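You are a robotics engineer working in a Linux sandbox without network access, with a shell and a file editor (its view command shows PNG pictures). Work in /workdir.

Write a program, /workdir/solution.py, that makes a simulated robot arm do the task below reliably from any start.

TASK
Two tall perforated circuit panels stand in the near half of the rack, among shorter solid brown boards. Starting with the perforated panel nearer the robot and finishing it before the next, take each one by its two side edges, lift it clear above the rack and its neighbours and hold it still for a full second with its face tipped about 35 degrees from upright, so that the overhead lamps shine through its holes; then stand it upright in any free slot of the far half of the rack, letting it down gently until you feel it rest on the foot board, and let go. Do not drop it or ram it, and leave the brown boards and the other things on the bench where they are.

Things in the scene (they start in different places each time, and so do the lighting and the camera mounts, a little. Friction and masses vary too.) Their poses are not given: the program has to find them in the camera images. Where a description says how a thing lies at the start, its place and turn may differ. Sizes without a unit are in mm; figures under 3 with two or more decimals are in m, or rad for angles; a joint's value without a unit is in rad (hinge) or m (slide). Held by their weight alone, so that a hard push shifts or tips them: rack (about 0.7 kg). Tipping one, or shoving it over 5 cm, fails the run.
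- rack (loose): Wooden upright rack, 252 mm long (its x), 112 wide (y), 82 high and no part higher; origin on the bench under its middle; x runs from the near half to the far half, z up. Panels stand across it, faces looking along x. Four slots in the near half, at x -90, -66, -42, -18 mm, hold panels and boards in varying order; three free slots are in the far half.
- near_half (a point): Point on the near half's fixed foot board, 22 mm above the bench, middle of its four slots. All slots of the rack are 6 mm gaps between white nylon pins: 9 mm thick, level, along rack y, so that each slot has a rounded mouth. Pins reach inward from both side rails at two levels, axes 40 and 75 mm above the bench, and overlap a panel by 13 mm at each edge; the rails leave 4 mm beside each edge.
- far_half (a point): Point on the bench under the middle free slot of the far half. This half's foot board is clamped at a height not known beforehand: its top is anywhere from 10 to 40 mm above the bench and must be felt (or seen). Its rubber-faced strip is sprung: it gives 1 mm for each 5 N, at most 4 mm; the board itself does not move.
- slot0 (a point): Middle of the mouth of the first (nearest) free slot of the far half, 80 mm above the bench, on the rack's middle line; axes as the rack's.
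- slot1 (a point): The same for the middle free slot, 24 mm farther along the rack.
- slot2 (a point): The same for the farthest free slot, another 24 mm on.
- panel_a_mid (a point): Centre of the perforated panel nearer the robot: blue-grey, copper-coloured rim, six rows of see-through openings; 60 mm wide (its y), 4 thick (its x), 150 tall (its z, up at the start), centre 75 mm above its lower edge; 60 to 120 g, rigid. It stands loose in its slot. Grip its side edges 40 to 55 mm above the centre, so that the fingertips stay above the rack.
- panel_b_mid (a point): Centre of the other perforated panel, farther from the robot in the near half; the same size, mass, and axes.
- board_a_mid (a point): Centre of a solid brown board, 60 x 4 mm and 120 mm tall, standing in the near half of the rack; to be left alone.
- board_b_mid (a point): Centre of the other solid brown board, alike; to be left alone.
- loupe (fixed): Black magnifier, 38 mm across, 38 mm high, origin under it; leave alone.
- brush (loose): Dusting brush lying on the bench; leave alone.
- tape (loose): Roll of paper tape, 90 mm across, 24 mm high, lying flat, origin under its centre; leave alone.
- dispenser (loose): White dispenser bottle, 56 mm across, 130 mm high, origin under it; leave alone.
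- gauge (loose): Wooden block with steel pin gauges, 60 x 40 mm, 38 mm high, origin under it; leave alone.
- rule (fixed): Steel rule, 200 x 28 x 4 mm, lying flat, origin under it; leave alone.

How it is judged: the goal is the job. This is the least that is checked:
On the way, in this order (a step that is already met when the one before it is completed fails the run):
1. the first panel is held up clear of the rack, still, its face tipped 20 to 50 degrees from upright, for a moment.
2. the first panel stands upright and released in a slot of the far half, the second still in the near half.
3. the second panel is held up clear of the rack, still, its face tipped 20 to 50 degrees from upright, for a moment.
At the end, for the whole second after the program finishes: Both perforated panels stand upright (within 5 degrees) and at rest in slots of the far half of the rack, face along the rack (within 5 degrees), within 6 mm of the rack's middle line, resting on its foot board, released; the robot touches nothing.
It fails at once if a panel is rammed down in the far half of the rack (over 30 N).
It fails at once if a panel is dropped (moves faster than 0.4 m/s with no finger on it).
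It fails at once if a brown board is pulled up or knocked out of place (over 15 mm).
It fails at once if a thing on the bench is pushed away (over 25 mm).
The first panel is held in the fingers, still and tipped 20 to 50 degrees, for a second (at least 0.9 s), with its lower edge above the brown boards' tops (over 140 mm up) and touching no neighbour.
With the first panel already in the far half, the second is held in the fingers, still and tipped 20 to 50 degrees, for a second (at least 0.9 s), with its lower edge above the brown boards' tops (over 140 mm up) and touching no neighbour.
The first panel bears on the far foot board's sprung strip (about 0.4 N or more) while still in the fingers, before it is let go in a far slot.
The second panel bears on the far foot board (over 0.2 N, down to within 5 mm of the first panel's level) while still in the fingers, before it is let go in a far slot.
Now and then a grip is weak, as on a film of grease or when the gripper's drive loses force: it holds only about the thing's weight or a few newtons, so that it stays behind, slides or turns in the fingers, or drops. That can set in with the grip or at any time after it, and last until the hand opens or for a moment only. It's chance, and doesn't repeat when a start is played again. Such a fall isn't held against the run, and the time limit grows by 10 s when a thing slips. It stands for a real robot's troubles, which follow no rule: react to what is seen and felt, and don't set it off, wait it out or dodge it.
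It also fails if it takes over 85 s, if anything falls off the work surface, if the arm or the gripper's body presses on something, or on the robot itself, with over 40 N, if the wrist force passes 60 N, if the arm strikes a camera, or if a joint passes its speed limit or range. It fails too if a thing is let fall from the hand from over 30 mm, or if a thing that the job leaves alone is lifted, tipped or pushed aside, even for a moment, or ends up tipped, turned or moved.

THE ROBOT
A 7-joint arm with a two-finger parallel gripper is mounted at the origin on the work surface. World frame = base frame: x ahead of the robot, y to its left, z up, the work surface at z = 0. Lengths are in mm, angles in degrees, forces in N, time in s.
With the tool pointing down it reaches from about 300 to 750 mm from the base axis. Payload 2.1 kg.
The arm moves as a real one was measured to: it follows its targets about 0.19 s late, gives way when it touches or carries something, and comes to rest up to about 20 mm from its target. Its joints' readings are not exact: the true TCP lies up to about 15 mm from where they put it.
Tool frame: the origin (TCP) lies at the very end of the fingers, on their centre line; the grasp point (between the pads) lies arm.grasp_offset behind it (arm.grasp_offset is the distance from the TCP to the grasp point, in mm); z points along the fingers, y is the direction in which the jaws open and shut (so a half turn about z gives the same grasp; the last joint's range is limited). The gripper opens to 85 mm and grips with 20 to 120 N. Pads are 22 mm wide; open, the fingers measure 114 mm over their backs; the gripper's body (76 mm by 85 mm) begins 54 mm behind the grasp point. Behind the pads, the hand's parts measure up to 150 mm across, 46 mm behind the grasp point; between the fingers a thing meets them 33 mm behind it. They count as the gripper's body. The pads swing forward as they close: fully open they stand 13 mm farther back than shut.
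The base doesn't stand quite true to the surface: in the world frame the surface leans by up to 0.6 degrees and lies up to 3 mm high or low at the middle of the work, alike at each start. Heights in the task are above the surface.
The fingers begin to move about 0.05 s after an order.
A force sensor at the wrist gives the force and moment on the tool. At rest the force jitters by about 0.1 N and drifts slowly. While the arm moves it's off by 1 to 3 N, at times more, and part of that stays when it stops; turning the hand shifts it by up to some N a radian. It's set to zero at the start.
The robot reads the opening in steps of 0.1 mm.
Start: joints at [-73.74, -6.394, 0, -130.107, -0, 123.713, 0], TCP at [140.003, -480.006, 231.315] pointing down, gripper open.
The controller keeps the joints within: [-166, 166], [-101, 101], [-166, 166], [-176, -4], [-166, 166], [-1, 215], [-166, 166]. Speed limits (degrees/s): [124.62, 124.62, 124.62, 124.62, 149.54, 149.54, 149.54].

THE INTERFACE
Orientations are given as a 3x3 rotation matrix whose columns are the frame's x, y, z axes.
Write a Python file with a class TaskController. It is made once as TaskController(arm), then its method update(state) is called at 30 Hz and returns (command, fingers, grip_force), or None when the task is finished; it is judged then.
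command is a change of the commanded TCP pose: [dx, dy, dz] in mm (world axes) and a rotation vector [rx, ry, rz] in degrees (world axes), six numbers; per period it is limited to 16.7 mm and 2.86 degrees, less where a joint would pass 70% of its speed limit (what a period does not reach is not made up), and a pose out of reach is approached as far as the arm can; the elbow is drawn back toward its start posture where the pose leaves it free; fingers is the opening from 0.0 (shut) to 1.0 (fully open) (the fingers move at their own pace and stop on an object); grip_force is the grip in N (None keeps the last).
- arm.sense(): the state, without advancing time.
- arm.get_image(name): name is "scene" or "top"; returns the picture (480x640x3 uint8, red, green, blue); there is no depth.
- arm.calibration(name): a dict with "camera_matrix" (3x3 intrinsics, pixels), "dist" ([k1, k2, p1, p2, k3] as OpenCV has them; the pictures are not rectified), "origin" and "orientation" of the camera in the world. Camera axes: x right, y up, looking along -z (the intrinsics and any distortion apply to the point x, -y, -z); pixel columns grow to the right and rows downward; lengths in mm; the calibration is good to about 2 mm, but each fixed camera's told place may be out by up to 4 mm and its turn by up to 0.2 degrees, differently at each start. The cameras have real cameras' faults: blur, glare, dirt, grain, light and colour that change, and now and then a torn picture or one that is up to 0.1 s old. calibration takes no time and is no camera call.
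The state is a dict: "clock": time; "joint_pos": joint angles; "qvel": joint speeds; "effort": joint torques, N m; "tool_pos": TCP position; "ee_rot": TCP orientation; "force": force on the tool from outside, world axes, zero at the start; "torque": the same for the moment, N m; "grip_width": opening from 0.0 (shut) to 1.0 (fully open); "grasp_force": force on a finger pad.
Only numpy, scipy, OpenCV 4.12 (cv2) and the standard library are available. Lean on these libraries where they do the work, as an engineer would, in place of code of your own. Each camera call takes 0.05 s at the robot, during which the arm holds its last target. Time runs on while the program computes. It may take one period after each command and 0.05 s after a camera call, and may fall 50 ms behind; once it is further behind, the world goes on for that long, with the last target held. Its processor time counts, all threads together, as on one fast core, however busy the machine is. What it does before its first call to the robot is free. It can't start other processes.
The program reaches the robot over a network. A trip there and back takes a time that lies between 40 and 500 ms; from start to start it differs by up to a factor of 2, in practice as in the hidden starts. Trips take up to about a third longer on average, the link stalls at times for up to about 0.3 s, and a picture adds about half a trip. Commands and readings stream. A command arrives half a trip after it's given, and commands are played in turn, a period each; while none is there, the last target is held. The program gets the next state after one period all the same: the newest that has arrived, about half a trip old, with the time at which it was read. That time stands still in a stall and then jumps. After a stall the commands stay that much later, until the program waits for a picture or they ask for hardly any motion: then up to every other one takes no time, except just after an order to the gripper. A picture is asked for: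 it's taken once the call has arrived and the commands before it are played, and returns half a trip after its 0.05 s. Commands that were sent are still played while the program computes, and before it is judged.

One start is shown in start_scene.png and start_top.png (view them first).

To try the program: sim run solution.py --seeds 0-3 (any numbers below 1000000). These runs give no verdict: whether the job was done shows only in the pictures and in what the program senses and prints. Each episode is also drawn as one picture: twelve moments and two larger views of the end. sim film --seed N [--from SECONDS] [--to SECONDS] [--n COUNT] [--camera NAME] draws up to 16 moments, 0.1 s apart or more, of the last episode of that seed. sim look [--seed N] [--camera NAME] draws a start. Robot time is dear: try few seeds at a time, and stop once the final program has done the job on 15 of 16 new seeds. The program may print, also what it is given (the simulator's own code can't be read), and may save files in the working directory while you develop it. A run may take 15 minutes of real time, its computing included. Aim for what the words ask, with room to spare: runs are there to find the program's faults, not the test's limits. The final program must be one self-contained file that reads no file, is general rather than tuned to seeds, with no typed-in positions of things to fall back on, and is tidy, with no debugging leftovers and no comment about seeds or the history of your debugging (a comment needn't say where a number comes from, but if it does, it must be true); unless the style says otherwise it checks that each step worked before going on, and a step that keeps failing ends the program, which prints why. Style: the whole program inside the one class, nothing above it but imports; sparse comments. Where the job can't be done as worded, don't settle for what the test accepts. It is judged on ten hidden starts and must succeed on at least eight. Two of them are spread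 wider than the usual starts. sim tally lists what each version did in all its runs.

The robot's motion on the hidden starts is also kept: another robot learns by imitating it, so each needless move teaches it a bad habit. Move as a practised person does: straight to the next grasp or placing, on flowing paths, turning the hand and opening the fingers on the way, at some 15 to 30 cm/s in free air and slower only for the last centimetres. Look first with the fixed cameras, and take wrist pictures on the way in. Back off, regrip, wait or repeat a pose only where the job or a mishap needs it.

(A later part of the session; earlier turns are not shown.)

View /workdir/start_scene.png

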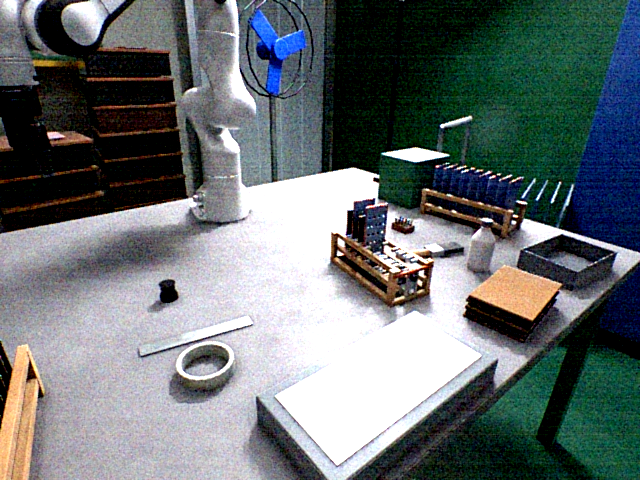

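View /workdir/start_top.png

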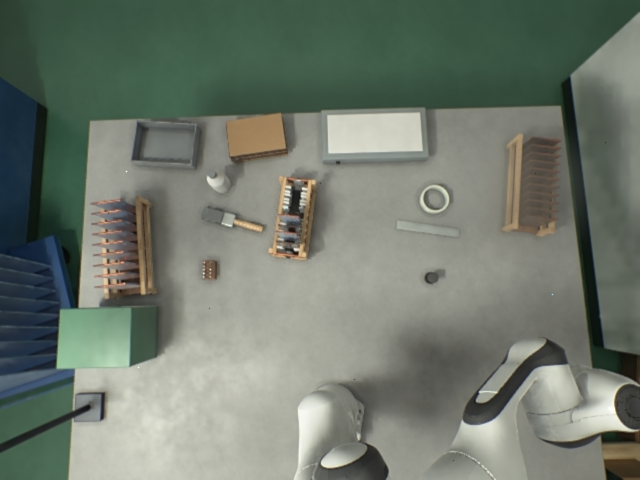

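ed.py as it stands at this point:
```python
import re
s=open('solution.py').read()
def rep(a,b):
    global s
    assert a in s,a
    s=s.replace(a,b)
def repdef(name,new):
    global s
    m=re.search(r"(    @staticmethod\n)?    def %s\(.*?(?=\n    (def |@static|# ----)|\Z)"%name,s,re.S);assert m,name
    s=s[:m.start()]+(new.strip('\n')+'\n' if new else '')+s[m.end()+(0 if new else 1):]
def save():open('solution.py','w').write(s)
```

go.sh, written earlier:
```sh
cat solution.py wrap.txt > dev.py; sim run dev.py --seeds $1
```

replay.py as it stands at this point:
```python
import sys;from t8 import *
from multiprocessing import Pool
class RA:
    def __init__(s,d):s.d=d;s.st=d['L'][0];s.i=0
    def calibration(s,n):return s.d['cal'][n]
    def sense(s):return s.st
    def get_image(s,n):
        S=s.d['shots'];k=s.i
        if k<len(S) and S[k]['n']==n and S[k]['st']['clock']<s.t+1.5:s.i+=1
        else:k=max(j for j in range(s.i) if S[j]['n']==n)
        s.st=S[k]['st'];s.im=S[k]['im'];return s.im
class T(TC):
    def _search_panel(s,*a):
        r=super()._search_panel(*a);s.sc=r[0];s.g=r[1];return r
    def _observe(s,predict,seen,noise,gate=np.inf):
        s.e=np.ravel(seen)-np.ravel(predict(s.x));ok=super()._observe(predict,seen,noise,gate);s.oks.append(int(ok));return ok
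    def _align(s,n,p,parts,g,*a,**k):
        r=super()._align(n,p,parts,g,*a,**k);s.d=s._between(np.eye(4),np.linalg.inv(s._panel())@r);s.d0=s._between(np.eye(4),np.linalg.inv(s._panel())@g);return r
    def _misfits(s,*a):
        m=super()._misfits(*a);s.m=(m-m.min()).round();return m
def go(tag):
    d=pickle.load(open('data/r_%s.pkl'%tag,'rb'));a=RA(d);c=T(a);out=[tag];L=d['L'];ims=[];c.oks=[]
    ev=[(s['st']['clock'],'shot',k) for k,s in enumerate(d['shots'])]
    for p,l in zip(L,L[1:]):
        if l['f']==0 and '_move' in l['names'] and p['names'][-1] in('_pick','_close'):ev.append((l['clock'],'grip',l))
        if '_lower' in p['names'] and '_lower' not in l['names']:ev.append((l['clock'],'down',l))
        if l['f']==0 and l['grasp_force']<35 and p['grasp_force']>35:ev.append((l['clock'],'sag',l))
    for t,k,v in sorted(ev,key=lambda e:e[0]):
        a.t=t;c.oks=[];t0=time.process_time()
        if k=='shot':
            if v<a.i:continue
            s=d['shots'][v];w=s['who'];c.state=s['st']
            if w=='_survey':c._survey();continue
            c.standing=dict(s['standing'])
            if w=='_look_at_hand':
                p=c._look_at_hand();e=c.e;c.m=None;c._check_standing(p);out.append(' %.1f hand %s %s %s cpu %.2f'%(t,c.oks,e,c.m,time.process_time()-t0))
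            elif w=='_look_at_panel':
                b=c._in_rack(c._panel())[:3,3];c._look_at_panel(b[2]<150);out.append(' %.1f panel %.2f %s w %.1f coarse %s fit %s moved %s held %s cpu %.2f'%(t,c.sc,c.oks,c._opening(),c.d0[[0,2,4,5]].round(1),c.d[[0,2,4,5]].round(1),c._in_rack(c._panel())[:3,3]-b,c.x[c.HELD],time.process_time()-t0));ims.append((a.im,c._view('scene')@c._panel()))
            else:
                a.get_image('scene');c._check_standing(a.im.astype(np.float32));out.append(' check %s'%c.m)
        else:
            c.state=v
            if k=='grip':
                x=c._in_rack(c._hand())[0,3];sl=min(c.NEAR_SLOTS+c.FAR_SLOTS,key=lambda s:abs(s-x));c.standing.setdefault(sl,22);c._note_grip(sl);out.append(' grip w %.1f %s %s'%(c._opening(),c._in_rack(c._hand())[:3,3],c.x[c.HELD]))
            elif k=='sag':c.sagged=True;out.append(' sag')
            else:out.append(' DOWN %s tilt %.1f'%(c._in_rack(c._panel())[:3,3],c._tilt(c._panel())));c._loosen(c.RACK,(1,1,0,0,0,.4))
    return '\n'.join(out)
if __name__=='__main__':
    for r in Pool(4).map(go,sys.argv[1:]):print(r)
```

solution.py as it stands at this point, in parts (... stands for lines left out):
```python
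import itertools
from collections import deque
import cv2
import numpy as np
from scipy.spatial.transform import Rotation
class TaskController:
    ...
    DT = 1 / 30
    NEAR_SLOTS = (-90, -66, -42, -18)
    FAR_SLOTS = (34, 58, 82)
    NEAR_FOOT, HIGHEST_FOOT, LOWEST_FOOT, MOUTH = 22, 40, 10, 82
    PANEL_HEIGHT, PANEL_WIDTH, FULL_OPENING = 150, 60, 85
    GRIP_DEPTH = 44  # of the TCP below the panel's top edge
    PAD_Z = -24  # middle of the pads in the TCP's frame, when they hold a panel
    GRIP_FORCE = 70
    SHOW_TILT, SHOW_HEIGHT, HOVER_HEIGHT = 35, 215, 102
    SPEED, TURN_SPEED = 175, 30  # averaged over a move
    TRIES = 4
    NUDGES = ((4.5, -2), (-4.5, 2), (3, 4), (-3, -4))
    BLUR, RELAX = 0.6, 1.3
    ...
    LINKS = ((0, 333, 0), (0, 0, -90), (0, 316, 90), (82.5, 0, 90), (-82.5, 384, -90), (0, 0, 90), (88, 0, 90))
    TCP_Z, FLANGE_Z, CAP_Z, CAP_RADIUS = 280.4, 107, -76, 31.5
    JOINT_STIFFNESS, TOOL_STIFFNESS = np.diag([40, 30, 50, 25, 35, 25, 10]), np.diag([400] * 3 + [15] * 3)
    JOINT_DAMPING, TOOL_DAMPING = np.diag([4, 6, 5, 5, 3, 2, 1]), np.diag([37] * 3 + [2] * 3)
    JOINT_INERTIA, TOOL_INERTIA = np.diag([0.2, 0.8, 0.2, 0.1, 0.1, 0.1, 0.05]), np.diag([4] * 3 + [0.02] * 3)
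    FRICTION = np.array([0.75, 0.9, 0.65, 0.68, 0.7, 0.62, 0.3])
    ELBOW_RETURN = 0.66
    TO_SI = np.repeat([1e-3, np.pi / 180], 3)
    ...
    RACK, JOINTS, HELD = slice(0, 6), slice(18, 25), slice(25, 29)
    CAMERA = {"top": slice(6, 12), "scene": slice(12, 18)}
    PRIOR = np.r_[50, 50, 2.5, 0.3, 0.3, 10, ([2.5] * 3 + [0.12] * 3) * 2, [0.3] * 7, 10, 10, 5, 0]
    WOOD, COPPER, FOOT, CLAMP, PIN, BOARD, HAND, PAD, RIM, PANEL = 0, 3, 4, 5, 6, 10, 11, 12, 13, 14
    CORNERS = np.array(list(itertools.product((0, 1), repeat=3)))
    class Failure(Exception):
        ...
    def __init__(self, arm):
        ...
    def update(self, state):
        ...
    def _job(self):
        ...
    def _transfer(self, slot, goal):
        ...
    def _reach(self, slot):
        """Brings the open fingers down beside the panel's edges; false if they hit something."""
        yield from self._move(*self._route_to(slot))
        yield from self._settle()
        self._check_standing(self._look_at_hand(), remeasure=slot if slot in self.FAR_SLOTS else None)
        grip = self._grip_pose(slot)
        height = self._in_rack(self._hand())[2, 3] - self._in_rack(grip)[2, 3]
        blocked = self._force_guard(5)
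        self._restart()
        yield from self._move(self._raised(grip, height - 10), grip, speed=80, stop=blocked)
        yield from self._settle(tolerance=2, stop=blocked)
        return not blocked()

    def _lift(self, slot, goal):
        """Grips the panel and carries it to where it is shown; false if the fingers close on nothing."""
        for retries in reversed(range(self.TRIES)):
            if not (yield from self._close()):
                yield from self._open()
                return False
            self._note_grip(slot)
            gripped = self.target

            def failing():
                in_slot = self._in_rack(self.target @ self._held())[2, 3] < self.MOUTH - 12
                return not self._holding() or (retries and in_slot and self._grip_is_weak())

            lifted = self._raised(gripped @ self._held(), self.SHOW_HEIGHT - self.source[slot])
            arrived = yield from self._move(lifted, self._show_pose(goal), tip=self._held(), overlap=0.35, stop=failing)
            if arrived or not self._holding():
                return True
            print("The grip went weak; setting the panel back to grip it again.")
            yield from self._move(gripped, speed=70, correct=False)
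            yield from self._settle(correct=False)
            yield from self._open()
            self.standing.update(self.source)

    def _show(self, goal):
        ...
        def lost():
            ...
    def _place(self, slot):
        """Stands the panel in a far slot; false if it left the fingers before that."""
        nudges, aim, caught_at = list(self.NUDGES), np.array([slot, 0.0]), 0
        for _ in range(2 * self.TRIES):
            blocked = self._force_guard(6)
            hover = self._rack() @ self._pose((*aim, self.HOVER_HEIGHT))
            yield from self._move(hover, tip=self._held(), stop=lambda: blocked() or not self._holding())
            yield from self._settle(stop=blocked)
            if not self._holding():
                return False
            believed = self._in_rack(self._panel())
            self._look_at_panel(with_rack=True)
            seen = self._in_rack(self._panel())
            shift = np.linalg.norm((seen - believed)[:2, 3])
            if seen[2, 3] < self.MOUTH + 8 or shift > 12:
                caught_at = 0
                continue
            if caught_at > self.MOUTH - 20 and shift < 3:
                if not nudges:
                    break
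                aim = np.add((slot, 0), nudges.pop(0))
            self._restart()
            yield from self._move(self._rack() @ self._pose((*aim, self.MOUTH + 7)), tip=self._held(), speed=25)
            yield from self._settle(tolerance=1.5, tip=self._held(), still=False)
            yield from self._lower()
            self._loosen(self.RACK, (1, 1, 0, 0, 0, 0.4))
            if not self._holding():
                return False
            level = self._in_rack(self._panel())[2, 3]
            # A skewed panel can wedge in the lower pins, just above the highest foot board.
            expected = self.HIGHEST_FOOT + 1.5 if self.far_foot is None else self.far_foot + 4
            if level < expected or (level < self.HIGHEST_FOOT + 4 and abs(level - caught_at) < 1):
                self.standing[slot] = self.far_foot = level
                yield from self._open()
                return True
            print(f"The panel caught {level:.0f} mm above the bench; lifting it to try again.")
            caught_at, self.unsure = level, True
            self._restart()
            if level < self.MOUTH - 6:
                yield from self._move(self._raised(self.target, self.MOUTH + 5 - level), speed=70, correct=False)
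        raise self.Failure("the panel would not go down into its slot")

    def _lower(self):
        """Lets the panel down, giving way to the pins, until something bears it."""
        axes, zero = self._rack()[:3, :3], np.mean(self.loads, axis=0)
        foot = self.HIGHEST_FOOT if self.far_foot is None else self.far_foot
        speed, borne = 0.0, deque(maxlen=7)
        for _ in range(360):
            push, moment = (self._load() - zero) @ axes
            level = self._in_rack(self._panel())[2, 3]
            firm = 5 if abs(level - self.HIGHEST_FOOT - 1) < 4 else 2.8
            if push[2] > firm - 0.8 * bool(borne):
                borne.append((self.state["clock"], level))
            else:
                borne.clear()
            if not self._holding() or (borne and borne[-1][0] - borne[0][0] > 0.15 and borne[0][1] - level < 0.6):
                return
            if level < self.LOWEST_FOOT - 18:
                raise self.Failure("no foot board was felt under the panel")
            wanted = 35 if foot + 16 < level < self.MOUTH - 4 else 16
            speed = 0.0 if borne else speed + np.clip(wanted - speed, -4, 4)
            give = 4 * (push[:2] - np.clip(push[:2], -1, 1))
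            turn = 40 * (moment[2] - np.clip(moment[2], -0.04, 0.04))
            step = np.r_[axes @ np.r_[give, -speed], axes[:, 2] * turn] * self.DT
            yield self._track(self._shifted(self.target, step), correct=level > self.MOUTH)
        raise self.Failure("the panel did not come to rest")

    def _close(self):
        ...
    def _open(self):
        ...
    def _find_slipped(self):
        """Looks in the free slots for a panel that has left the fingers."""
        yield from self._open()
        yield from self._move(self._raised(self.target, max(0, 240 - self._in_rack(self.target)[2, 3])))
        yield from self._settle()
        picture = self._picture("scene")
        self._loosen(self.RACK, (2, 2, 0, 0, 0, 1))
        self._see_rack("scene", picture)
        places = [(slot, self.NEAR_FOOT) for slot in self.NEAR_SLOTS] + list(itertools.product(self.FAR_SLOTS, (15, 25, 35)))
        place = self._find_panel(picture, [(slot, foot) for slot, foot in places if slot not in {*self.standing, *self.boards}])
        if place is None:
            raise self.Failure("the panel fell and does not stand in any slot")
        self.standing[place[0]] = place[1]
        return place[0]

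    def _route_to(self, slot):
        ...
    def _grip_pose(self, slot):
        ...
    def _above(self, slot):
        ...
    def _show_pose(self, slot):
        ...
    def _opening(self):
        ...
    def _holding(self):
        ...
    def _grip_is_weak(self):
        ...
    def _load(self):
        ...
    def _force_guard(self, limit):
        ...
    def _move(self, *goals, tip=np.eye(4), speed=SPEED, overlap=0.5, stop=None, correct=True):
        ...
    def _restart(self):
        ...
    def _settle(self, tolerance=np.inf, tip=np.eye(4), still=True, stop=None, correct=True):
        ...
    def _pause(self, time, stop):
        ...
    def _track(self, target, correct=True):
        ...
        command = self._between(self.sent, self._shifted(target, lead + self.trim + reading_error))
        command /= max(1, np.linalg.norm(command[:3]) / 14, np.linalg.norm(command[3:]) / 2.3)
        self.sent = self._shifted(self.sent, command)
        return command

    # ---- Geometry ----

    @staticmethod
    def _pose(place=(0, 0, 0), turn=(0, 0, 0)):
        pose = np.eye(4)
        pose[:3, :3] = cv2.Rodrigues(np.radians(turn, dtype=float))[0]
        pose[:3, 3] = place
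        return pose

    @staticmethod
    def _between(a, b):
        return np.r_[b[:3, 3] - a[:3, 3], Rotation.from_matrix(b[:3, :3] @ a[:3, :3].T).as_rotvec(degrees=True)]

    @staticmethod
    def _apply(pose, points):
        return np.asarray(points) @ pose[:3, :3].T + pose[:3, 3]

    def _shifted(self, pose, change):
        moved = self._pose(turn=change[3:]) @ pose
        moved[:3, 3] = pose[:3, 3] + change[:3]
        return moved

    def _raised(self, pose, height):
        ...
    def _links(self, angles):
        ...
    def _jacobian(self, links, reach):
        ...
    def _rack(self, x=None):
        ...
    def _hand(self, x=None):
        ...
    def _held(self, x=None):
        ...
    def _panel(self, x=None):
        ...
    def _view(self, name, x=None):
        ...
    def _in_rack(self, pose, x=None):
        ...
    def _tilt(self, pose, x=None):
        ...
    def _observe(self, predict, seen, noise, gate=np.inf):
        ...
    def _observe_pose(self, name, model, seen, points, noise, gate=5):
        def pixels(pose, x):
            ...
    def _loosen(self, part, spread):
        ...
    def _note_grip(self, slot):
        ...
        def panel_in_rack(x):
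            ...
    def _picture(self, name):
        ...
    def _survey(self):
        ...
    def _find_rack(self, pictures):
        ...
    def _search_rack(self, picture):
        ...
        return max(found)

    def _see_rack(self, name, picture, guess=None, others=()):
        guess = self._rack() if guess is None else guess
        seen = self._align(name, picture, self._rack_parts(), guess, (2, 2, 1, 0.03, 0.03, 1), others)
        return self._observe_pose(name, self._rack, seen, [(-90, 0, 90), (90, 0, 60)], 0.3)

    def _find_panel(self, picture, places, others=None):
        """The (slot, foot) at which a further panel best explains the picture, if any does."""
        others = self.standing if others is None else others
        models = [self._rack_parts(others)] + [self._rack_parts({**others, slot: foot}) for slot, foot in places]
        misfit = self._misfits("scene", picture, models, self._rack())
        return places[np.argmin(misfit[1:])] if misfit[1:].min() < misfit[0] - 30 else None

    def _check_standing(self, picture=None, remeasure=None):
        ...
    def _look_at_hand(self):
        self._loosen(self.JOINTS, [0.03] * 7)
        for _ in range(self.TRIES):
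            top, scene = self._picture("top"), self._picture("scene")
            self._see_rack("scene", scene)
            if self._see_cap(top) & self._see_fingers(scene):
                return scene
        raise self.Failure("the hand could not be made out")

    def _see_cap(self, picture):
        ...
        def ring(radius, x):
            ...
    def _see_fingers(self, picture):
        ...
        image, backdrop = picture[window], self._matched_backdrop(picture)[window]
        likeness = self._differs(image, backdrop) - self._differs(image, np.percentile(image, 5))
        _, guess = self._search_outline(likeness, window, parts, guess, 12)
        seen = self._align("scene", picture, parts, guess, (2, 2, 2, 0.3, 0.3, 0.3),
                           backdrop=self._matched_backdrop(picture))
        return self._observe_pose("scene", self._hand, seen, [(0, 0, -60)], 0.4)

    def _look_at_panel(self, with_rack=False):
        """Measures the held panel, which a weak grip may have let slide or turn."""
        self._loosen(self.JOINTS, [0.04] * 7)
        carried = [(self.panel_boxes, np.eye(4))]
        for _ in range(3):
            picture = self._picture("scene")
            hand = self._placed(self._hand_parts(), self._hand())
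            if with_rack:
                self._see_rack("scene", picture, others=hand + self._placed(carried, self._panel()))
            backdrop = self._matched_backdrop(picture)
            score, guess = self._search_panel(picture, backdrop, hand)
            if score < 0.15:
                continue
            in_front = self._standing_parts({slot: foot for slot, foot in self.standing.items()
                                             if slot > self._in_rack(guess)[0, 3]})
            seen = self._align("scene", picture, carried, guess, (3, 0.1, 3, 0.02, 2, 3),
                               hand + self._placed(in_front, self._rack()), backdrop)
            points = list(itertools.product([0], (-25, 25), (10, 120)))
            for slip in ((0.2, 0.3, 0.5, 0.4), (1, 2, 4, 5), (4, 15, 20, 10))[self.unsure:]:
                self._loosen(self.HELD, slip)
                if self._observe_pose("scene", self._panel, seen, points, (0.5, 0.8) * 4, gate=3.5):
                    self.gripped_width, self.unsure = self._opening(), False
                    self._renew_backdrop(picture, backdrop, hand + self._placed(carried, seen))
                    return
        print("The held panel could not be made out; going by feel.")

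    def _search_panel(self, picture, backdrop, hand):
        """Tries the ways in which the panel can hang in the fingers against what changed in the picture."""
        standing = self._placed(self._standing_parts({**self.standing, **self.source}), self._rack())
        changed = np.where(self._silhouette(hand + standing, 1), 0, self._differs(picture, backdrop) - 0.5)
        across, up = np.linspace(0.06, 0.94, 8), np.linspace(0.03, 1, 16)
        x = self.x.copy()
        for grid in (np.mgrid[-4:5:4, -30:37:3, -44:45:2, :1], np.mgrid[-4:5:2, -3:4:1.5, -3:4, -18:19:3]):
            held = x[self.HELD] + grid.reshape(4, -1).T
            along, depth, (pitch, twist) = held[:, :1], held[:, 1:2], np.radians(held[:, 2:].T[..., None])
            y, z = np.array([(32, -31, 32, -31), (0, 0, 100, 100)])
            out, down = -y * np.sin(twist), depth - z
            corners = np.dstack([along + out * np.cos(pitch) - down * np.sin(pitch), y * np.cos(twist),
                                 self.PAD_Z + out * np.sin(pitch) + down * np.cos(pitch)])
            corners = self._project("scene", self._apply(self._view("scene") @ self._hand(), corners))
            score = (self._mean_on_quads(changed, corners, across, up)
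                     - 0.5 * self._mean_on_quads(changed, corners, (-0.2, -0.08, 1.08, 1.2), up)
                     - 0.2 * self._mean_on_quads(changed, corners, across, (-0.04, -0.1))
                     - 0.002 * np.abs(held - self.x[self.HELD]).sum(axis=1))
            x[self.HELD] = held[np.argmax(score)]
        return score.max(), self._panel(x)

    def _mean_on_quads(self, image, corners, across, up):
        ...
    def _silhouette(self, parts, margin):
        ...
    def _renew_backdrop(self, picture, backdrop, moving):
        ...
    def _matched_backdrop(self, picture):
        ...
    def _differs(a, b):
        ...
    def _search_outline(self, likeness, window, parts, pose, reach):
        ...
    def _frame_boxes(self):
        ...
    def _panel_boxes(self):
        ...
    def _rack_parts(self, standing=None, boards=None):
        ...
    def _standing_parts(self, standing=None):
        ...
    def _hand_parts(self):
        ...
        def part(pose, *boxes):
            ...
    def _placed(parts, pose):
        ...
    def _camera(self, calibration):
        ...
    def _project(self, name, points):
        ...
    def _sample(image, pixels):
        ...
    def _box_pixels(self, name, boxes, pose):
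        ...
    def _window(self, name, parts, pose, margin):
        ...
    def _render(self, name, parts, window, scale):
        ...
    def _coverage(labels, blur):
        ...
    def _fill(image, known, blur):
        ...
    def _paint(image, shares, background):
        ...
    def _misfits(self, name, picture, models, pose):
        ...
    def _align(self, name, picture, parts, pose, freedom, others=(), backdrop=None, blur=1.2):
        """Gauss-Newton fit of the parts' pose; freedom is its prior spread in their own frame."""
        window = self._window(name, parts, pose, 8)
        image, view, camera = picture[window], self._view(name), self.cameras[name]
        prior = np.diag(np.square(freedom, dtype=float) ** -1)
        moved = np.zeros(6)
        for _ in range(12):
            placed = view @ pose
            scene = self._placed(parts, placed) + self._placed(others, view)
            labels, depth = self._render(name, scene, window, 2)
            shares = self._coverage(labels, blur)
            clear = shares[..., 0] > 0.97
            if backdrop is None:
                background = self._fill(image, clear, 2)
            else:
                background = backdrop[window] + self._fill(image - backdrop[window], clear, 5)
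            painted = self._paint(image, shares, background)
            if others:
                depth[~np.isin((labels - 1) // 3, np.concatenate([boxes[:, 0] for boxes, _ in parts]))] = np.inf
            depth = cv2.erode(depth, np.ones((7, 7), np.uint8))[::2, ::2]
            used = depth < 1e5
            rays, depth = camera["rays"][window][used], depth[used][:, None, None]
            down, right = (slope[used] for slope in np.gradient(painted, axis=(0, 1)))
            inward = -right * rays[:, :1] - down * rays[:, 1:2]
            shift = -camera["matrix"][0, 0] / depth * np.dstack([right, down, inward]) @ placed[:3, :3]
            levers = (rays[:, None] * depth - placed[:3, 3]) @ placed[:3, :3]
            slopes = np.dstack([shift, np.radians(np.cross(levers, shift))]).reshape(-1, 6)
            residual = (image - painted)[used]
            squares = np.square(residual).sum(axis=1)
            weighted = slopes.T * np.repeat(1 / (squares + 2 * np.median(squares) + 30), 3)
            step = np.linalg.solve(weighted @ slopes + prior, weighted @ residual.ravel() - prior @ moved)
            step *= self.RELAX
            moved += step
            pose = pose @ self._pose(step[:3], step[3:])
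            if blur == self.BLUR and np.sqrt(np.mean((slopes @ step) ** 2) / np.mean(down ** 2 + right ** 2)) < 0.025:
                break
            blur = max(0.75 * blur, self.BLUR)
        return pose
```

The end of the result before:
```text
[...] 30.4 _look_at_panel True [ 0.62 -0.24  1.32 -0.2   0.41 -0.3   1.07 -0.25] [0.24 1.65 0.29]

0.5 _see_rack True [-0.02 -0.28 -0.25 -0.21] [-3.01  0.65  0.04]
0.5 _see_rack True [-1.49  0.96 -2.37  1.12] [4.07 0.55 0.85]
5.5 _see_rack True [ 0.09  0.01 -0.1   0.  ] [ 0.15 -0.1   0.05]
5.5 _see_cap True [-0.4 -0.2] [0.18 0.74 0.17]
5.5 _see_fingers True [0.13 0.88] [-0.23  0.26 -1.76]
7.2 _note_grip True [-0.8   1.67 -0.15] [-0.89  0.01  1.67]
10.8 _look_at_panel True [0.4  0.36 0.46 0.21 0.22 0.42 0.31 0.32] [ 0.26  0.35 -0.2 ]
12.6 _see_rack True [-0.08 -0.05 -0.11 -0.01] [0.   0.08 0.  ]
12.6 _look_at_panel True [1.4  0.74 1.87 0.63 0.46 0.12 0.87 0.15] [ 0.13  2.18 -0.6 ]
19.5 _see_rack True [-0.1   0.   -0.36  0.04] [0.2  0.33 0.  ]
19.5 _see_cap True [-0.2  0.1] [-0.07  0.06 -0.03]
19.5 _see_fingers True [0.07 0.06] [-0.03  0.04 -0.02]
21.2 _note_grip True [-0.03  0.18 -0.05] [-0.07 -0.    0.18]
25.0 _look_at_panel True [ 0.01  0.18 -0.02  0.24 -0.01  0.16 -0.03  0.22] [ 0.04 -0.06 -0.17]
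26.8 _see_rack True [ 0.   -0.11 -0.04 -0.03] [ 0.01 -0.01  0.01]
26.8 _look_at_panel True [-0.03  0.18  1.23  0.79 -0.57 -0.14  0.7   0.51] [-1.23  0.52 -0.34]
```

```bash
cd /workdir; cat > e4.py <<'E'
from ed import *
repdef("_look_at_panel",'''
    def _look_at_panel(self, with_rack=False):
        """Measures the held panel, which a weak grip may have let slide or turn."""
        self._loosen(self.JOINTS, [0.03] * 7)
        carried = [(self.panel_boxes, np.eye(4))]
        for _ in range(2):
            picture = self._picture("scene")
            hand = self._placed(self._hand_parts(), self._hand())
            if with_rack:
                self._follow_rack(picture, hand + self._placed(carried, self._panel()))
            backdrop = self._matched_backdrop(picture)
            score, found = self._search_panel(picture, backdrop, hand)
            if score < 0.1:
                continue
            in_front = {slot: foot for slot, foot in self.standing.items() if slot > self._in_rack(found)[0, 3]}
            others = hand + self._placed(self._standing_parts(in_front), self._rack())
            fits = [self._align("scene", picture, carried, guess, (3, 0.1, 3, 0.02, 2, 3), others, backdrop)
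                    for guess in (self._panel(), found)]
            misfit = self._misfits("scene", picture, [self._placed(carried, fit) for fit in fits], np.eye(4), others, backdrop)
            seen = fits[np.argmin(misfit * (1, 1.03))]
            if self._note_panel(seen):
                self._renew_backdrop(picture, backdrop, hand + self._placed(carried, seen))
                return
        print("The held panel could not be made out; going by feel.")

    def _note_panel(self, seen):
        """Updates the estimates, allowing for as small a slip as explains the panel's pose."""
        def features(pose, x):
            pixels = self._project("scene", self._apply(self._view("scene", x) @ pose, [(0, 0, 10), (0, 0, 120)]))
            return np.r_[pixels.ravel(), np.degrees(pose[:3, 1] @ seen[:3, 0])]

        for slip in ((0.2, 0.3, 0.5, 0.4), (1, 2, 4, 5), (4, 15, 20, 10))[self.unsure:]:
            self._loosen(self.HELD, slip)
            if self._observe(lambda x: features(self._panel(x), x), features(seen, self.x), (0.45, 0.7, 0.7, 0.8, 1.6), gate=3.7):
                self.gripped_width, self.unsure = self._opening(), False
                return True
        return False
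''')
rep("""np.linspace(0.06, 0.94, 8), np.linspace(0.03, 1, 16)""","""np.linspace(0.06, 0.94, 8), np.linspace(0.03, 0.97, 22)""")
rep("""        x = self.x.copy()
        for grid in (np.mgrid[-4:5:4, -30:37:3, -44:45:2, :1],""","""        x = self.x.copy()
        x[self.HELD] = x[self.HELD][0], self.PANEL_HEIGHT - self.GRIP_DEPTH - self.PAD_Z, 0, x[self.HELD][3]
        for grid in (np.mgrid[-4:5:4, -9:37:3, -44:45:2, :1],""")
rep("(0, 0, 100, 100)","(0, 0, self.PANEL_HEIGHT, self.PANEL_HEIGHT)")
rep("across, (-0.04, -0.1))","across, (-0.06, -0.03, 1.03, 1.06))")
rep("- 0.2 * self._mean","- 0.3 * self._mean")
repdef("_misfits",'''
    def _misfits(self, name, picture, models, pose, others=(), backdrop=None):
        """How badly each of the alternative models explains the picture."""
        window = self._window(name, sum(models, []), pose, 8)
        scenes = [self._placed(self._placed(parts, pose) + list(others), self._view(name)) for parts in models]
        shares = [self._coverage(self._render(name, scene, window, 2)[0], self.BLUR) for scene in scenes]
        background = self._background(picture, window, np.min([share[..., 0] for share in shares], axis=0), backdrop)
        image = picture[window]
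        return np.array([self._differs(image, self._paint(image, share, background)).sum() for share in shares])
''')
repdef("_fill",'''
    @staticmethod
    def _background(picture, window, uncovered, backdrop):
        """What lies behind a model: the backdrop, if any, corrected by the pixels around the model."""
        base, blur = (0, 2) if backdrop is None else (backdrop[window], 5)
        known = np.dstack([picture[window] - base, np.ones_like(uncovered)]) * (uncovered[..., None] > 0.97)
        smooth = cv2.GaussianBlur(known, (0, 0), blur) + 0.01 * cv2.blur(known, (41, 41))
        return base + smooth[..., :3] / (np.abs(smooth[..., 3:]) + 1e-6)
''')
rep("""            clear = shares[..., 0] > 0.97
            if backdrop is None:
                background = self._fill(image, clear, 2)
            else:
                background = backdrop[window] + self._fill(image - backdrop[window], clear, 5)
            painted = self._paint(image, shares, background)
""","""            painted = self._paint(image, shares, self._background(picture, window, shares[..., 0], backdrop))
""")
rep("    def _find_panel(","""    def _follow_rack(self, picture, others=()):
        if not self._see_rack("scene", picture, others=others):
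            self._loosen(self.RACK, (3, 3, 0, 0, 0, 1.5))
            self._see_rack("scene", picture, others=others)

    def _find_panel(""")
rep("""            self._see_rack("scene", scene)
""","""            self._follow_rack(scene)
""")
rep("""        self._loosen(self.RACK, (2, 2, 0, 0, 0, 1))
        self._see_rack("scene", picture)
""","""        self._follow_rack(picture)
""")
rep("caught_at > self.MOUTH - 20","caught_at > self.MOUTH - 14")
rep("""            yield from self._move(self._rack() @ self._pose((*aim, self.MOUTH + 7)), tip=self._held(), speed=25)
            yield from self._settle(tolerance=1.5, tip=self._held(), still=False)
""","""            yield from self._move(self._rack() @ self._pose((*aim, self.MOUTH + 12)), tip=self._held(), speed=20)
""")
rep("""            wanted = 35 if foot + 16 < level < self.MOUTH - 4 else 16
""","""            wanted = 35 if foot + 16 < level < self.MOUTH - 4 else 16
            if level > self.MOUTH and np.linalg.norm(self._between(self._panel(), self.target @ self._held())[:2]) > 2:
                wanted = 6
""")
rep("""            yield from self._open()
            self.standing.update(self.source)
""","""            yield from self._open()
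            self.standing.update(self.source)
            yield from self._move(self._grip_pose(slot), speed=30)
            yield from self._settle(tolerance=2.5)
""")
rep("self._settle(tolerance=2, stop=blocked)","self._settle(tolerance=2.5, stop=blocked)")
repdef("_settle",'''
    def _settle(self, tolerance=12, stop=None, correct=True):
        """Waits, for a limited time, until the arm has come to rest at its target."""
        recent = deque(maxlen=5)
        for _ in range(45):
            if stop and stop():
                return
            place = self._hand()[:3, 3]
            if not recent or self.state["clock"] > recent[-1][0]:
                recent.append((self.state["clock"], place))
            calm = len(recent) == recent.maxlen and np.linalg.norm(recent[0][1] - place) < 0.8
            if calm and np.abs(self.target[:3, 3] - place).max() < tolerance:
                return
            yield self._track(self.target, correct)
''')
save()
E
python3 e4.py; sed -i 's/c.sagged=True/c.unsure=True/; s/def _misfits(s,\*a):/def _misfits(s,*a):/' replay.py; OMP_NUM_THREADS=1 python3 replay.py 69769 30265 21118 18099 91975 92893| head -90 | cut -c1-200
python3 - <<'E'
h=open('t19.py').read().split('def ev(')[0]
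h=h.replace("exec(h)",'''h=h.replace("(g,0,89)),tip=c._held(),speed=25);yield from c._settle(tolerance=1.5,tip=c._held(),still=False)","(g,0,94)),tip=c._held(),speed=20)").replace("tolerance=2)","tolerance=2.5)").replace("c._raised(c.target,-.6)","c._raised(c.target,-.2 if z>70 and np.linalg.norm(c._between(c._panel(),c.target@c._held())[:2])>2 else -.53)").replace("in(78,30)","in(80,30)").replace("r.normal(0,1,2)","r.normal(0,1.5,2)")
exec(h)
def f(s):return trial(TC,s)
exec(open('t10.py').read().split("trial(TC,0,True)")[1].replace("\\n    ","\\n"))''')
open('t21.py','w').write(h)
E
OMP_NUM_THREADS=1 python3 t21.py
```

```text
The held panel could not be made out; going by feel.
The held panel could not be made out; going by feel.
The held panel could not be made out; going by feel.
The held panel could not be made out; going by feel.
69769
 4.7 hand [1, 1, 1] [ 0.55 -0.92] None cpu 0.15
 grip w 58.2 [-65.17  -0.42 125.98] [ -0.77 127.98   0.1    0.  ]
 10.9 panel 0.45 [1] w 58.2 coarse [ 2.2  2.5 -0.1 -0. ] fit [-0.4  0.5  2.1  2.5] moved [-0.69  0.36  0.07] held [  0.64 127.55   0.68  -0.21] cpu 0.18
 12.6 panel 0.49 [1, 1] w 58.2 coarse [ 3.3 -0.9  0.3 -0. ] fit [ 1.4 -0.4  1.3  0.9] moved [ 0.16  0.84 -0.65] held [  2.51 127.34   0.86  -0.31] cpu 0.24
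 DOWN [81.67 -0.44 24.87] tilt 0.5
 20.3 hand [1, 1, 1] [-0.06  0.21] [908.   0.] cpu 0.18
 grip w 58.2 [-17.3   -0.39 128.41] [ -0.62 130.41   0.17  -0.  ]
 25.8 panel 0.50 [1] w 58.2 coarse [-2.1  3.5  1.8 -0. ] fit [-0.1  1.   0.6  2.3] moved [-0.31  0.   -0.07] held [ -0.2  130.27   0.45  -0.18] cpu 0.18
 27.9 panel 0.21 [1, 1] w 58.2 coarse [11.8  0.5 -3.5 -0. ] fit [ 6.7  1.1 -0.6  2.2] moved [ 1.63  1.55 -0.22] held [  1.33 130.04  -0.17  -0.46] cpu 0.25
 DOWN [30.36  1.11 24.39] tilt -0.1
 35.0 panel 0.13 [0, 1, 1] w 58.2 coarse [ 8.4  0.2 -2.8 -0. ] fit [-1.9 -2.   0.2  1.1] moved [ 2.73  2.01 -0.33] held [  1.68 130.15   0.09  -0.67] cpu 0.65
 35.5 panel 0.13 [1, 1] w 58.2 coarse [ 9.   0.3 -3.1 -0. ] fit [-0.3 -1.1 -0.2 -0.3] moved [-0.07 -0.24 -0.19] held [  1.8  130.22   0.19  -0.7 ] cpu 0.28
 35.9 panel 0.14 [1, 1] w 58.2 coarse [11.5  0.6 -4.2  0. ] fit [ 2.  -0.7 -1.1 -1. ] moved [ 0.01 -0.12 -0.15] held [  1.87 130.27   0.21  -0.74] cpu 0.26
 DOWN [32.42  2.93 23.74] tilt -0.7
 39.7 panel 0.13 [1, 1] w 58.2 coarse [11.8  0.8 -5.2  0. ] fit [ 7.1  0.6 -3.1  0.8] moved [0.67 0.06 0.  ] held [  1.87 130.28   0.04  -0.85] cpu 0.22
 40.2 panel 0.13 [1, 1] w 58.2 coarse [ 59.   12.5 -25.   -0. ] fit [ 54.2  11.3 -24.9  12.6] moved [-0.15  0.07  0.08] held [  1.88 130.25   0.18  -1.04] cpu 0.22
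 40.7 panel 0.13 [1, 1] w 58.2 coarse [ 59.3  12.6 -25.2  -0. ] fit [ 57.8  12.9 -27.   11.8] moved [-0.04  0.07 -0.  ] held [  1.9  130.25   0.22  -1.22] cpu 0.22
 DOWN [38.63  1.   24.01] tilt -0.5
 46.1 panel 0.13 [1, 1] w 58.2 coarse [ 0.5  1.8 -0.2  0. ] fit [-1.3 -0.3  0.9  0.4] moved [-4.35 -0.22 -0.16] held [  1.95 130.31   0.45  -1.28] cpu 0.37
 46.6 panel 0.13 [1, 1] w 58.2 coarse [ 1.   3.3 -0.4 -0. ] fit [-2.9  2.8  2.6  4.5] moved [-1.54  0.33  0.07] held [  1.99 130.27   0.85  -1.72] cpu 0.29
 47.1 panel 0.12 [1, 1] w 58.2 coarse [ 4.3 -1.2 -1.9 -0. ] fit [-0.7 -0.8  0.1  0.9] moved [-0.95 -0.05 -0.15] held [  2.   130.32   1.07  -1.94] cpu 0.26
 DOWN [19.24  4.22 23.57] tilt -1.7
 53.0 panel 0.13 [0, 1, 1] w 58.2 coarse [ 0.2  3.3 -0.1  0. ] fit [ 2.9  0.4 -1.1  0.5] moved [11.67 -0.13 -0.16] held [  2.03 130.41   0.38  -2.  ] cpu 0.60
 53.5 panel 0.12 [1, 1] w 58.2 coarse [-1.4  0.4  0.6  0. ] fit [ 2.  -0.1 -1.2 -0.3] moved [ 1.94 -0.14 -0.04] held [  2.01 130.43  -0.1   -1.95] cpu 0.23
 54.0 panel 0.10 [1, 1] w 58.2 coarse [ 4.4 -1.  -1.9 -0. ] fit [ 0.8 -0.7 -0.5  0.1] moved [ 0.3  -0.08 -0.01] held [  2.01 130.43  -0.14  -1.95] cpu 0.23
 DOWN [34.56  4.79 23.51] tilt -0.5
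 59.3 panel 0.11 [1, 1] w 58.2 coarse [ 6.5  0.6 -2.9 -0. ] fit [ 5.  -0.5 -2.8  0.8] moved [-0.94 -0.34 -0.02] held [  2.01 130.41   0.23  -1.95] cpu 0.28
 59.9 panel 0.12 [1, 1] w 58.2 coarse [ 51.    9.2 -21.2  -0. ] fit [ 46.9   8.4 -20.9   6.2] moved [-0.17  0.07  0.07] held [  2.02 130.39   0.29  -2.05] cpu 0.24
 60.4 panel 0.11 [1, 1] w 58.2 coarse [ 49.1   8.5 -20.3  -0. ] fit [ 45.4   7.9 -19.9   7.2] moved [-0.06  0.05  0.02] held [  2.02 130.38   0.31  -2.06] cpu 0.23
 DOWN [43.58  7.36 23.6 ] tilt -0.5
 65.6 panel 0.09 [0, 1, 1] w 58.2 coarse [-36.2 -64.   -0.4  -2.2] fit [-35.4 -64.5  -0.4  -2.2] moved [-10.26  -2.17  -0.02] held [  2.01 130.37   0.31  -2.06] cpu 0.60
 66.5 panel 0.09 [1, 1] w 58.2 coarse [-35.1 -64.   -0.4  -2.2] fit [-35.4 -64.7  -0.4  -2.2] moved [-0.47  0.07 -0.01] held [  2.01 130.37   0.31  -2.06] cpu 0.24
 DOWN [23.34 -4.67 23.43] tilt -1.0
 72.2 panel 0.07 [0, 1, 1] w 58.2 coarse [-29.1 -62.6  -1.3  -2.4] fit [-31.9 -64.   -1.3  -2.3] moved [ 8.7   2.86 -0.  ] held [  2.01 130.37   0.31  -2.06] cpu 0.58
 73.2 panel 0.08 [1, 1] w 58.2 coarse [-29.5 -62.6  -1.3  -2.3] fit [-31.9 -64.2  -1.3  -2.2] moved [ 0.08 -0.02 -0.01] held [  2.   130.38   0.31  -2.06] cpu 0.24
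 DOWN [33.5  -1.45 23.59] tilt -0.9
30265
 5.7 hand [1, 1, 1] [0.2  0.73] None cpu 0.12
 grip w 58.3 [-65.37  -0.77 126.47] [ -0.57 128.47   0.11   0.  ]
 sag
 grip w 58.3 [-65.96  -1.38 130.19] [  0.04 132.19   0.23   0.  ]
 13.2 panel 0.39 [1] w 58.3 coarse [ 2.8 -0.8 -1.2 -3. ] fit [1.7 0.6 0.  0.1] moved [0.31 0.99 0.67] held [  1.04 131.9    0.12  -0.01] cpu 0.12
 14.9 panel 0.37 [1, 1] w 58.3 coarse [ 2.3 -1.  -0.1 -3. ] fit [1.4 0.5 0.4 1. ] moved [0.14 2.47 0.71] held [  1.8  131.36   0.24  -0.15] cpu 0.23
 DOWN [82.53 -0.49 26.21] tilt 0.5
 23.1 hand [1, 1, 1] [-0.19  0.  ] [427.   0.] cpu 0.14
 grip w 58.2 [-17.95  -0.34 128.31] [ -0.02 130.31   0.08   0.  ]
 28.6 panel 0.38 [1] w 58.2 coarse [ 0.2 -1.2 -0.1 -3. ] fit [0.7 1.1 0.2 1. ] moved [-0.1   0.42  0.48] held [  0.51 129.93   0.17  -0.09] cpu 0.13
 30.4 panel 0.43 [1, 1] w 58.2 coarse [ 2.4 -1.6 -0.2 -3. ] fit [1.2 1.1 0.8 0.9] moved [0.42 1.34 0.29] held [  1.46 129.55   0.25  -0.2 ] cpu 0.24
 DOWN [34.22 -0.69 26.51] tilt 0.5
 check [390.   0.]
21118
 4.8 hand [1, 1, 1] [ 0.06 -0.2 ] None cpu 0.14
 grip w 58.4 [-89.49  -0.44 126.94] [ -0.46 128.94   0.12   0.  ]
 sag
 grip w 58.2 [-89.55  -0.53 127.95] [ -0.37 129.95   0.19   0.  ]
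 sag
 grip w 58.2 [-91.07  -0.18 135.08] [  0.98 137.06  -0.3    0.  ]
 14.2 panel 0.42 [1] w 58.2 coarse [ 3.6  2.6 -0.7 -3. ] fit [ 3.1  2.6 -0.9  1.6] moved [0.26 1.62 1.33] held [  2.03 136.18  -0.76  -0.13] cpu 0.15
 16.0 panel 0.53 [1, 1] w 58.2 coarse [ 2.6 -1.2 -0.2  0. ] fit [1.9 1.1 0.  2. ] moved [0.82 1.71 0.15] held [  2.65 135.94  -0.87  -0.38] cpu 0.20
 DOWN [83.09 -0.55 21.68] tilt 0.3
 23.0 hand [1, 1, 1] [-0.16  0.75] [484.   0.] cpu 0.18
 grip w 58.2 [-42.06  -0.51 128.35] [  0.06 130.35   0.01   0.  ]
 28.6 panel 0.46 [1] w 58.2 coarse [ 2.3  1.9 -1.  -0. ] fit [ 1.5  2.7 -0.1  1.4] moved [-0.1   0.44  0.98] held [  0.92 129.61   0.03  -0.13] cpu 0.18
 30.3 panel 0.56 [1, 1] w 58.2 coarse [ 2.  -0.3 -0.  -0. ] fit [0.6 0.2 0.5 1.9] moved [0.24 0.76 0.08] held [  1.35 129.52   0.15  -0.37] cpu 0.19
 DOWN [34.54 -0.82 21.14] tilt 0.3
 check [534.   0.]
18099
 5.3 hand [1, 1, 1] [0.13 0.88] None cpu 0.12
 grip w 58.2 [-65.39  -0.59 126.34] [ -0.54 128.34   0.15   0.  ]
 10.8 panel 0.62 [1] w 58.2 coarse [ 2.3  1.3 -0.2 -0. ] fit [ 0.5 -0.9  0.2  1. ] moved [ 0.28  0.27 -0.12] held [ -0.51 128.68   0.16  -0.08] cpu 0.14
 12.6 panel 0.57 [1, 1] w 58.2 coarse [ 4.6 -1.3 -1.2  6. ] fit [3.2 0.3 0.4 3.4] moved [ 0.62  1.71 -0.43] held [  1.33 128.23  -0.07  -0.51] cpu 0.19
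 DOWN [81.97 -0.75 28.73] tilt 0.5
 19.3 hand [1, 1, 1] [0.08 0.1 ] [1028.    0.] cpu 0.13
 grip w 58.2 [-17.56  -0.54 128.05] [ -0.39 130.05   0.1    0.  ]
 25.0 panel 0.53 [1] w 58.2 coarse [-2.3  0.1  1.9 -0. ] fit [ 0.2  0.  -0.5  0.5] moved [ 0.1  -0.01  0.03] held [ -0.64 130.08  -0.02  -0.04] cpu 0.12
 26.8 panel 0.22 [1, 1] w 58.2 coarse [-0.   0.1  0.   0. ] fit [-1.  -0.3  2.3  2. ] moved [-0.61  0.22 -0.17] held [  0.55 130.14   0.58  -0.3 ] cpu 0.21
 DOWN [34.26 -0.67 28.8 ] tilt 0.6
 check [645.   0.]
91975
 5.1 hand [1, 1, 1] [-0.55  0.08] None cpu 0.11
 grip w 58.3 [-89.27   0.34 126.74] [ -0.66 128.74   0.15   0.  ]
 10.6 panel 0.40 [1] w 58.2 coarse [ 2.3  1.7 -0.2 -0. ] fit [2.2 1.3 0.2 1.8] moved [-0.35  1.13  0.83] held [  1.07 127.97   0.19  -0.13] cpu 0.11
 12.2 panel 0.40 [1, 1] w 58.2 coarse [ 2.4 -0.6 -0.2  0. ] fit [ 1.5 -0.7  0.9  2.2] moved [ 0.06  0.73 -0.55] held [  2.62 127.65   0.29  -0.4 ] cpu 0.18
 DOWN [81.18  1.21 24.2 ] tilt -0.2
 18.6 hand [1, 1, 1] [-0.03 -0.03] [915.   0.] cpu 0.12
above [0.94 0.79 1.61 0.11 0.19 0.24] [2.37 1.5  2.49 0.31 0.32 0.48]
grip [0.62 0.5  1.48 0.11 0.11 0.13] [1.26 1.19 2.41 0.19 0.29 0.34]
lift [1.65 1.49 0.   0.   0.   0.  ] [3.41 3.08 0.   0.   0.   0.  ]
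show [3.26 1.66 1.98 0.29 0.3  0.21] [5.58 4.58 3.74 0.58 0.58 0.53]
drift [1.49 1.4  1.17 0.19 0.13 0.2 ] [5.51 3.66 3.51 0.43 0.39 0.59]
hover [2.59 1.14 2.86 0.32 0.24 0.13] [4.09 2.39 3.61 0.63 0.59 0.32]
z78 [0.52 0.45 4.46 0.11 0.05 0.09] [1.61 1.12 5.27 0.31 0.14 0.26]
z30 [0.34 0.73 4.37 0.1  0.04 0.12] [0.63 2.51 5.14 0.26 0.1  0.28]
32.477083333333326
Exception ignored on flushing sys.stdout:
BrokenPipeError: [Errno 32] Broken pipe
```

```bash
cd /workdir; sed -i 's/if score < 0.1:/if score < 0.05:/' solution.py; sh go.sh 20-25 | grep -v "_close'\]"
```

```text
seed 20: ran (37.12 s, 1.52 s of it while the program computed)
  peaks (forces smoothed over 0.04 s; joint_speed as a share of its limit): {'wrist_N': 5.4, 'joint_speed': 0.57}
  printed:
    TAG 34237
      look t=11.0  moved [-0.4 -0.1  0.5] held [  0.9 129.    0.3  -0.1] tilt 34.3
      look t=13.0  moved [-1.1  1.6 -0.2] held [  1.9 128.7   0.5  -0.2] tilt -0.0
      down t=18.9 [81.7  0.4  8.9] tilt 0.2 [-1.5 -0.6  3.6] held [  1.9 128.7   0.5  -0.2]
      look t=27.5  moved [-0.3 -0.1  0.2] held [ -0.3 130.    0.2  -0.1] tilt 34.6
      look t=29.3  moved [ 0.1  1.1 -0.3] held [  1.  130.    0.3  -0.2] tilt 0.5
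      down t=34.1 [34.3  0.6  8.8] tilt 0.2 [-1.3 -1.3  2.9] held [  1.  130.    0.3  -0.2]
    Both panels were shown and stand in the far half.
      rack [489.5  48.   -2.1   0.    0.1   0.2] joints*10 [-0.3  2.5  1.6 -0.6 -0.3 -2.  -1.2]
seed 21: ran (35.37 s, 1.64 s of it while the program computed)
  peaks (forces smoothed over 0.04 s; joint_speed as a share of its limit): {'wrist_N': 5.18, 'joint_speed': 0.48}
  printed:
    TAG 28799
      look t=11.1  moved [-0.4  1.2  0.4] held [  1.4 128.5   0.3   0.1] tilt 34.3
      look t=12.9  moved [ 0.3  1.6 -0.2] held [  2.9 128.2   0.3  -0.2] tilt -0.1
      down t=18.3 [81.9 -0.1 14.4] tilt 0.2 [-1.2 -0.3  3.6] held [  2.9 128.2   0.3  -0.2]
      look t=26.1  moved [ 0.1  0.4 -0.3] held [  0.4 130.3   0.1   0. ] tilt 34.5
      look t=27.9  moved [ 0.5  0.4 -0.2] held [  1.1 130.4  -0.1  -0.2] tilt 0.4
      down t=32.4 [34.1  0.1 14.4] tilt 0.1 [-0.7 -0.2  2.6] held [  1.1 130.4  -0.1  -0.2]
    Both panels were shown and stand in the far half.
      rack [520.8 128.8  -1.4  -0.   -0.1 -12.4] joints*10 [ 1.9  0.5  2.3 -1.3  1.8 -1.5 -0.6]
seed 22: ran (36.81 s, 1.82 s of it while the program computed)
  peaks (forces smoothed over 0.04 s; joint_speed as a share of its limit): {'wrist_N': 4.32, 'joint_speed': 0.59}
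  printed:
    TAG 67365
      look t=11.3  moved [-0.3  0.7 -0.1] held [  1.2 128.8   0.6  -0. ] tilt 34.2
      look t=13.2  moved [ 0.1  1.8 -0.2] held [  2.2 128.6   0.8  -0.2] tilt 0.2
      down t=18.9 [81.8 -1.4 11.7] tilt 0.3 [-0.7  0.1  4. ] held [  2.2 128.6   0.8  -0.2]
      look t=27.3  moved [-0.2  0.1 -0.1] held [  0.5 130.    0.4  -0. ] tilt 34.4
      look t=29.1  moved [ 0.5  0.7 -0.2] held [  1.  130.    0.3  -0.2] tilt 0.7
      down t=33.8 [34.7 -0.5 11.7] tilt 0.3 [-0.9 -0.2  3.6] held [  1.  130.    0.3  -0.2]
    Both panels were shown and stand in the far half.
      rack [584.3 -34.3  -2.1   0.   -0.1   3.6] joints*10 [ 1.3  0.2  1.4 -3.   2.6  1.1 -0.8]
seed 23: ran (36.13 s, 1.64 s of it while the program computed)
  peaks (forces smoothed over 0.04 s; joint_speed as a share of its limit): {'wrist_N': 4.65, 'joint_speed': 0.56}
  printed:
    TAG 41998
      look t=11.2  moved [0.2 0.7 0.1] held [  0.2 128.7   0.1   0. ] tilt 34.7
      look t=13.0  moved [-0.1  1.7 -0.1] held [  1.8 128.4   0.2  -0.1] tilt -0.1
      down t=17.8 [81.6 -0.2 29.4] tilt 0.2 [-1.6  0.5  3.4] held [  1.8 128.4   0.2  -0.1]
      padforce t=21.98 24 ['_lift', '_move']
    The grip went weak; setting the panel back to grip it again.
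      look t=27.2  moved [0.3 0.1 0.2] held [  0.4 131.2  -0.1   0. ] tilt 34.9
      look t=29.0  moved [ 0.   0.4 -0.1] held [  1.3 131.2  -0.   -0.2] tilt 0.2
      down t=33.2 [34.3  0.  29.1] tilt 0.2 [-1.7  0.3  3.3] held [  1.3 131.2  -0.   -0.2]
    Both panels were shown and stand in the far half.
      rack [577.7  76.2  -1.6   0.    0.  -11.6] joints*10 [ 0.5  0.9  0.7 -2.6  2.2 -0.3 -0.6]
seed 24: ran (36.64 s, 1.48 s of it while the program computed)
  peaks (forces smoothed over 0.04 s; joint_speed as a share of its limit): {'wrist_N': 4.72, 'joint_speed': 0.57}
  printed:
    TAG 39750
      look t=11.1  moved [-0.5  0.3  0.5] held [  1.5 128.9   0.5  -0.1] tilt 34.0
      look t=12.9  moved [-0.1  2.4 -0.2] held [  2.2 128.8   0.6  -0.5] tilt 0.3
      down t=18.4 [82.3  0.6 18.9] tilt 0.2 [-0.9 -0.2  3.6] held [  2.2 128.8   0.6  -0.5]
      look t=26.9  moved [-0.2  0.3  0.2] held [  0.3 129.3   0.3  -0. ] tilt 34.5
      look t=28.7  moved [ 0.1  0.  -0.3] held [  1.  129.4   0.5  -0.3] tilt 0.0
      down t=33.6 [34.1  0.3 18.5] tilt 0.2 [-1.1 -0.7  3.6] held [  1.  129.4   0.5  -0.3]
    Both panels were shown and stand in the far half.
      rack [483.6  56.9  -2.5   0.    0.2  -0.6] joints*10 [ 2.3  1.9  2.7 -2.1 -0.5  0.4 -1.9]
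seed 25: ran (33.07 s, 1.52 s of it while the program computed)
  peaks (forces smoothed over 0.04 s; joint_speed as a share of its limit): {'wrist_N': 5.07, 'joint_speed': 0.58}
  printed:
    TAG 92809
      look t=10.4  moved [-0.3 -1.2 -0.5] held [ -0.7 129.2   0.4  -0. ] tilt 34.1
      look t=12.3  moved [-0.4  1.9 -0.1] held [  0.7 128.7   0.5  -0.2] tilt 0.1
      down t=16.7 [82.1 -0.2 33. ] tilt 0.2 [-1.4  0.2  4. ] held [  0.7 128.7   0.5  -0.2]
      look t=24.2  moved [-0.3 -0.4 -0.3] held [ -0.5 130.8   0.3  -0. ] tilt 34.2
    The held panel could not be made out; going by feel.
      look t=26.1  moved [-0.2 -0.7 -0. ] held [ -0.5 130.8   0.3  -0. ] tilt 0.2
      down t=30.2 [34.3 -0.6 32.9] tilt 0.1 [-1.1  0.1  2.8] held [ -0.5 130.8   0.3  -0. ]
    Both panels were shown and stand in the far half.
      rack [518.2 -25.6  -1.5   0.    0.3  -4.2] joints*10 [-0.3  0.6  1.6 -3.2  1.   0.  -0.6]
seed 20 drawn, picture: /workdir/pics/film_29_20.png
seed 21 drawn, picture: /workdir/pics/film_29_21.png
seed 22 drawn, picture: /workdir/pics/film_29_22.png
seed 23 drawn, picture: /workdir/pics/film_29_23.png
seed 24 drawn, picture: /workdir/pics/film_29_24.png
seed 25 drawn, picture: /workdir/pics/film_29_25.png
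6 run
```

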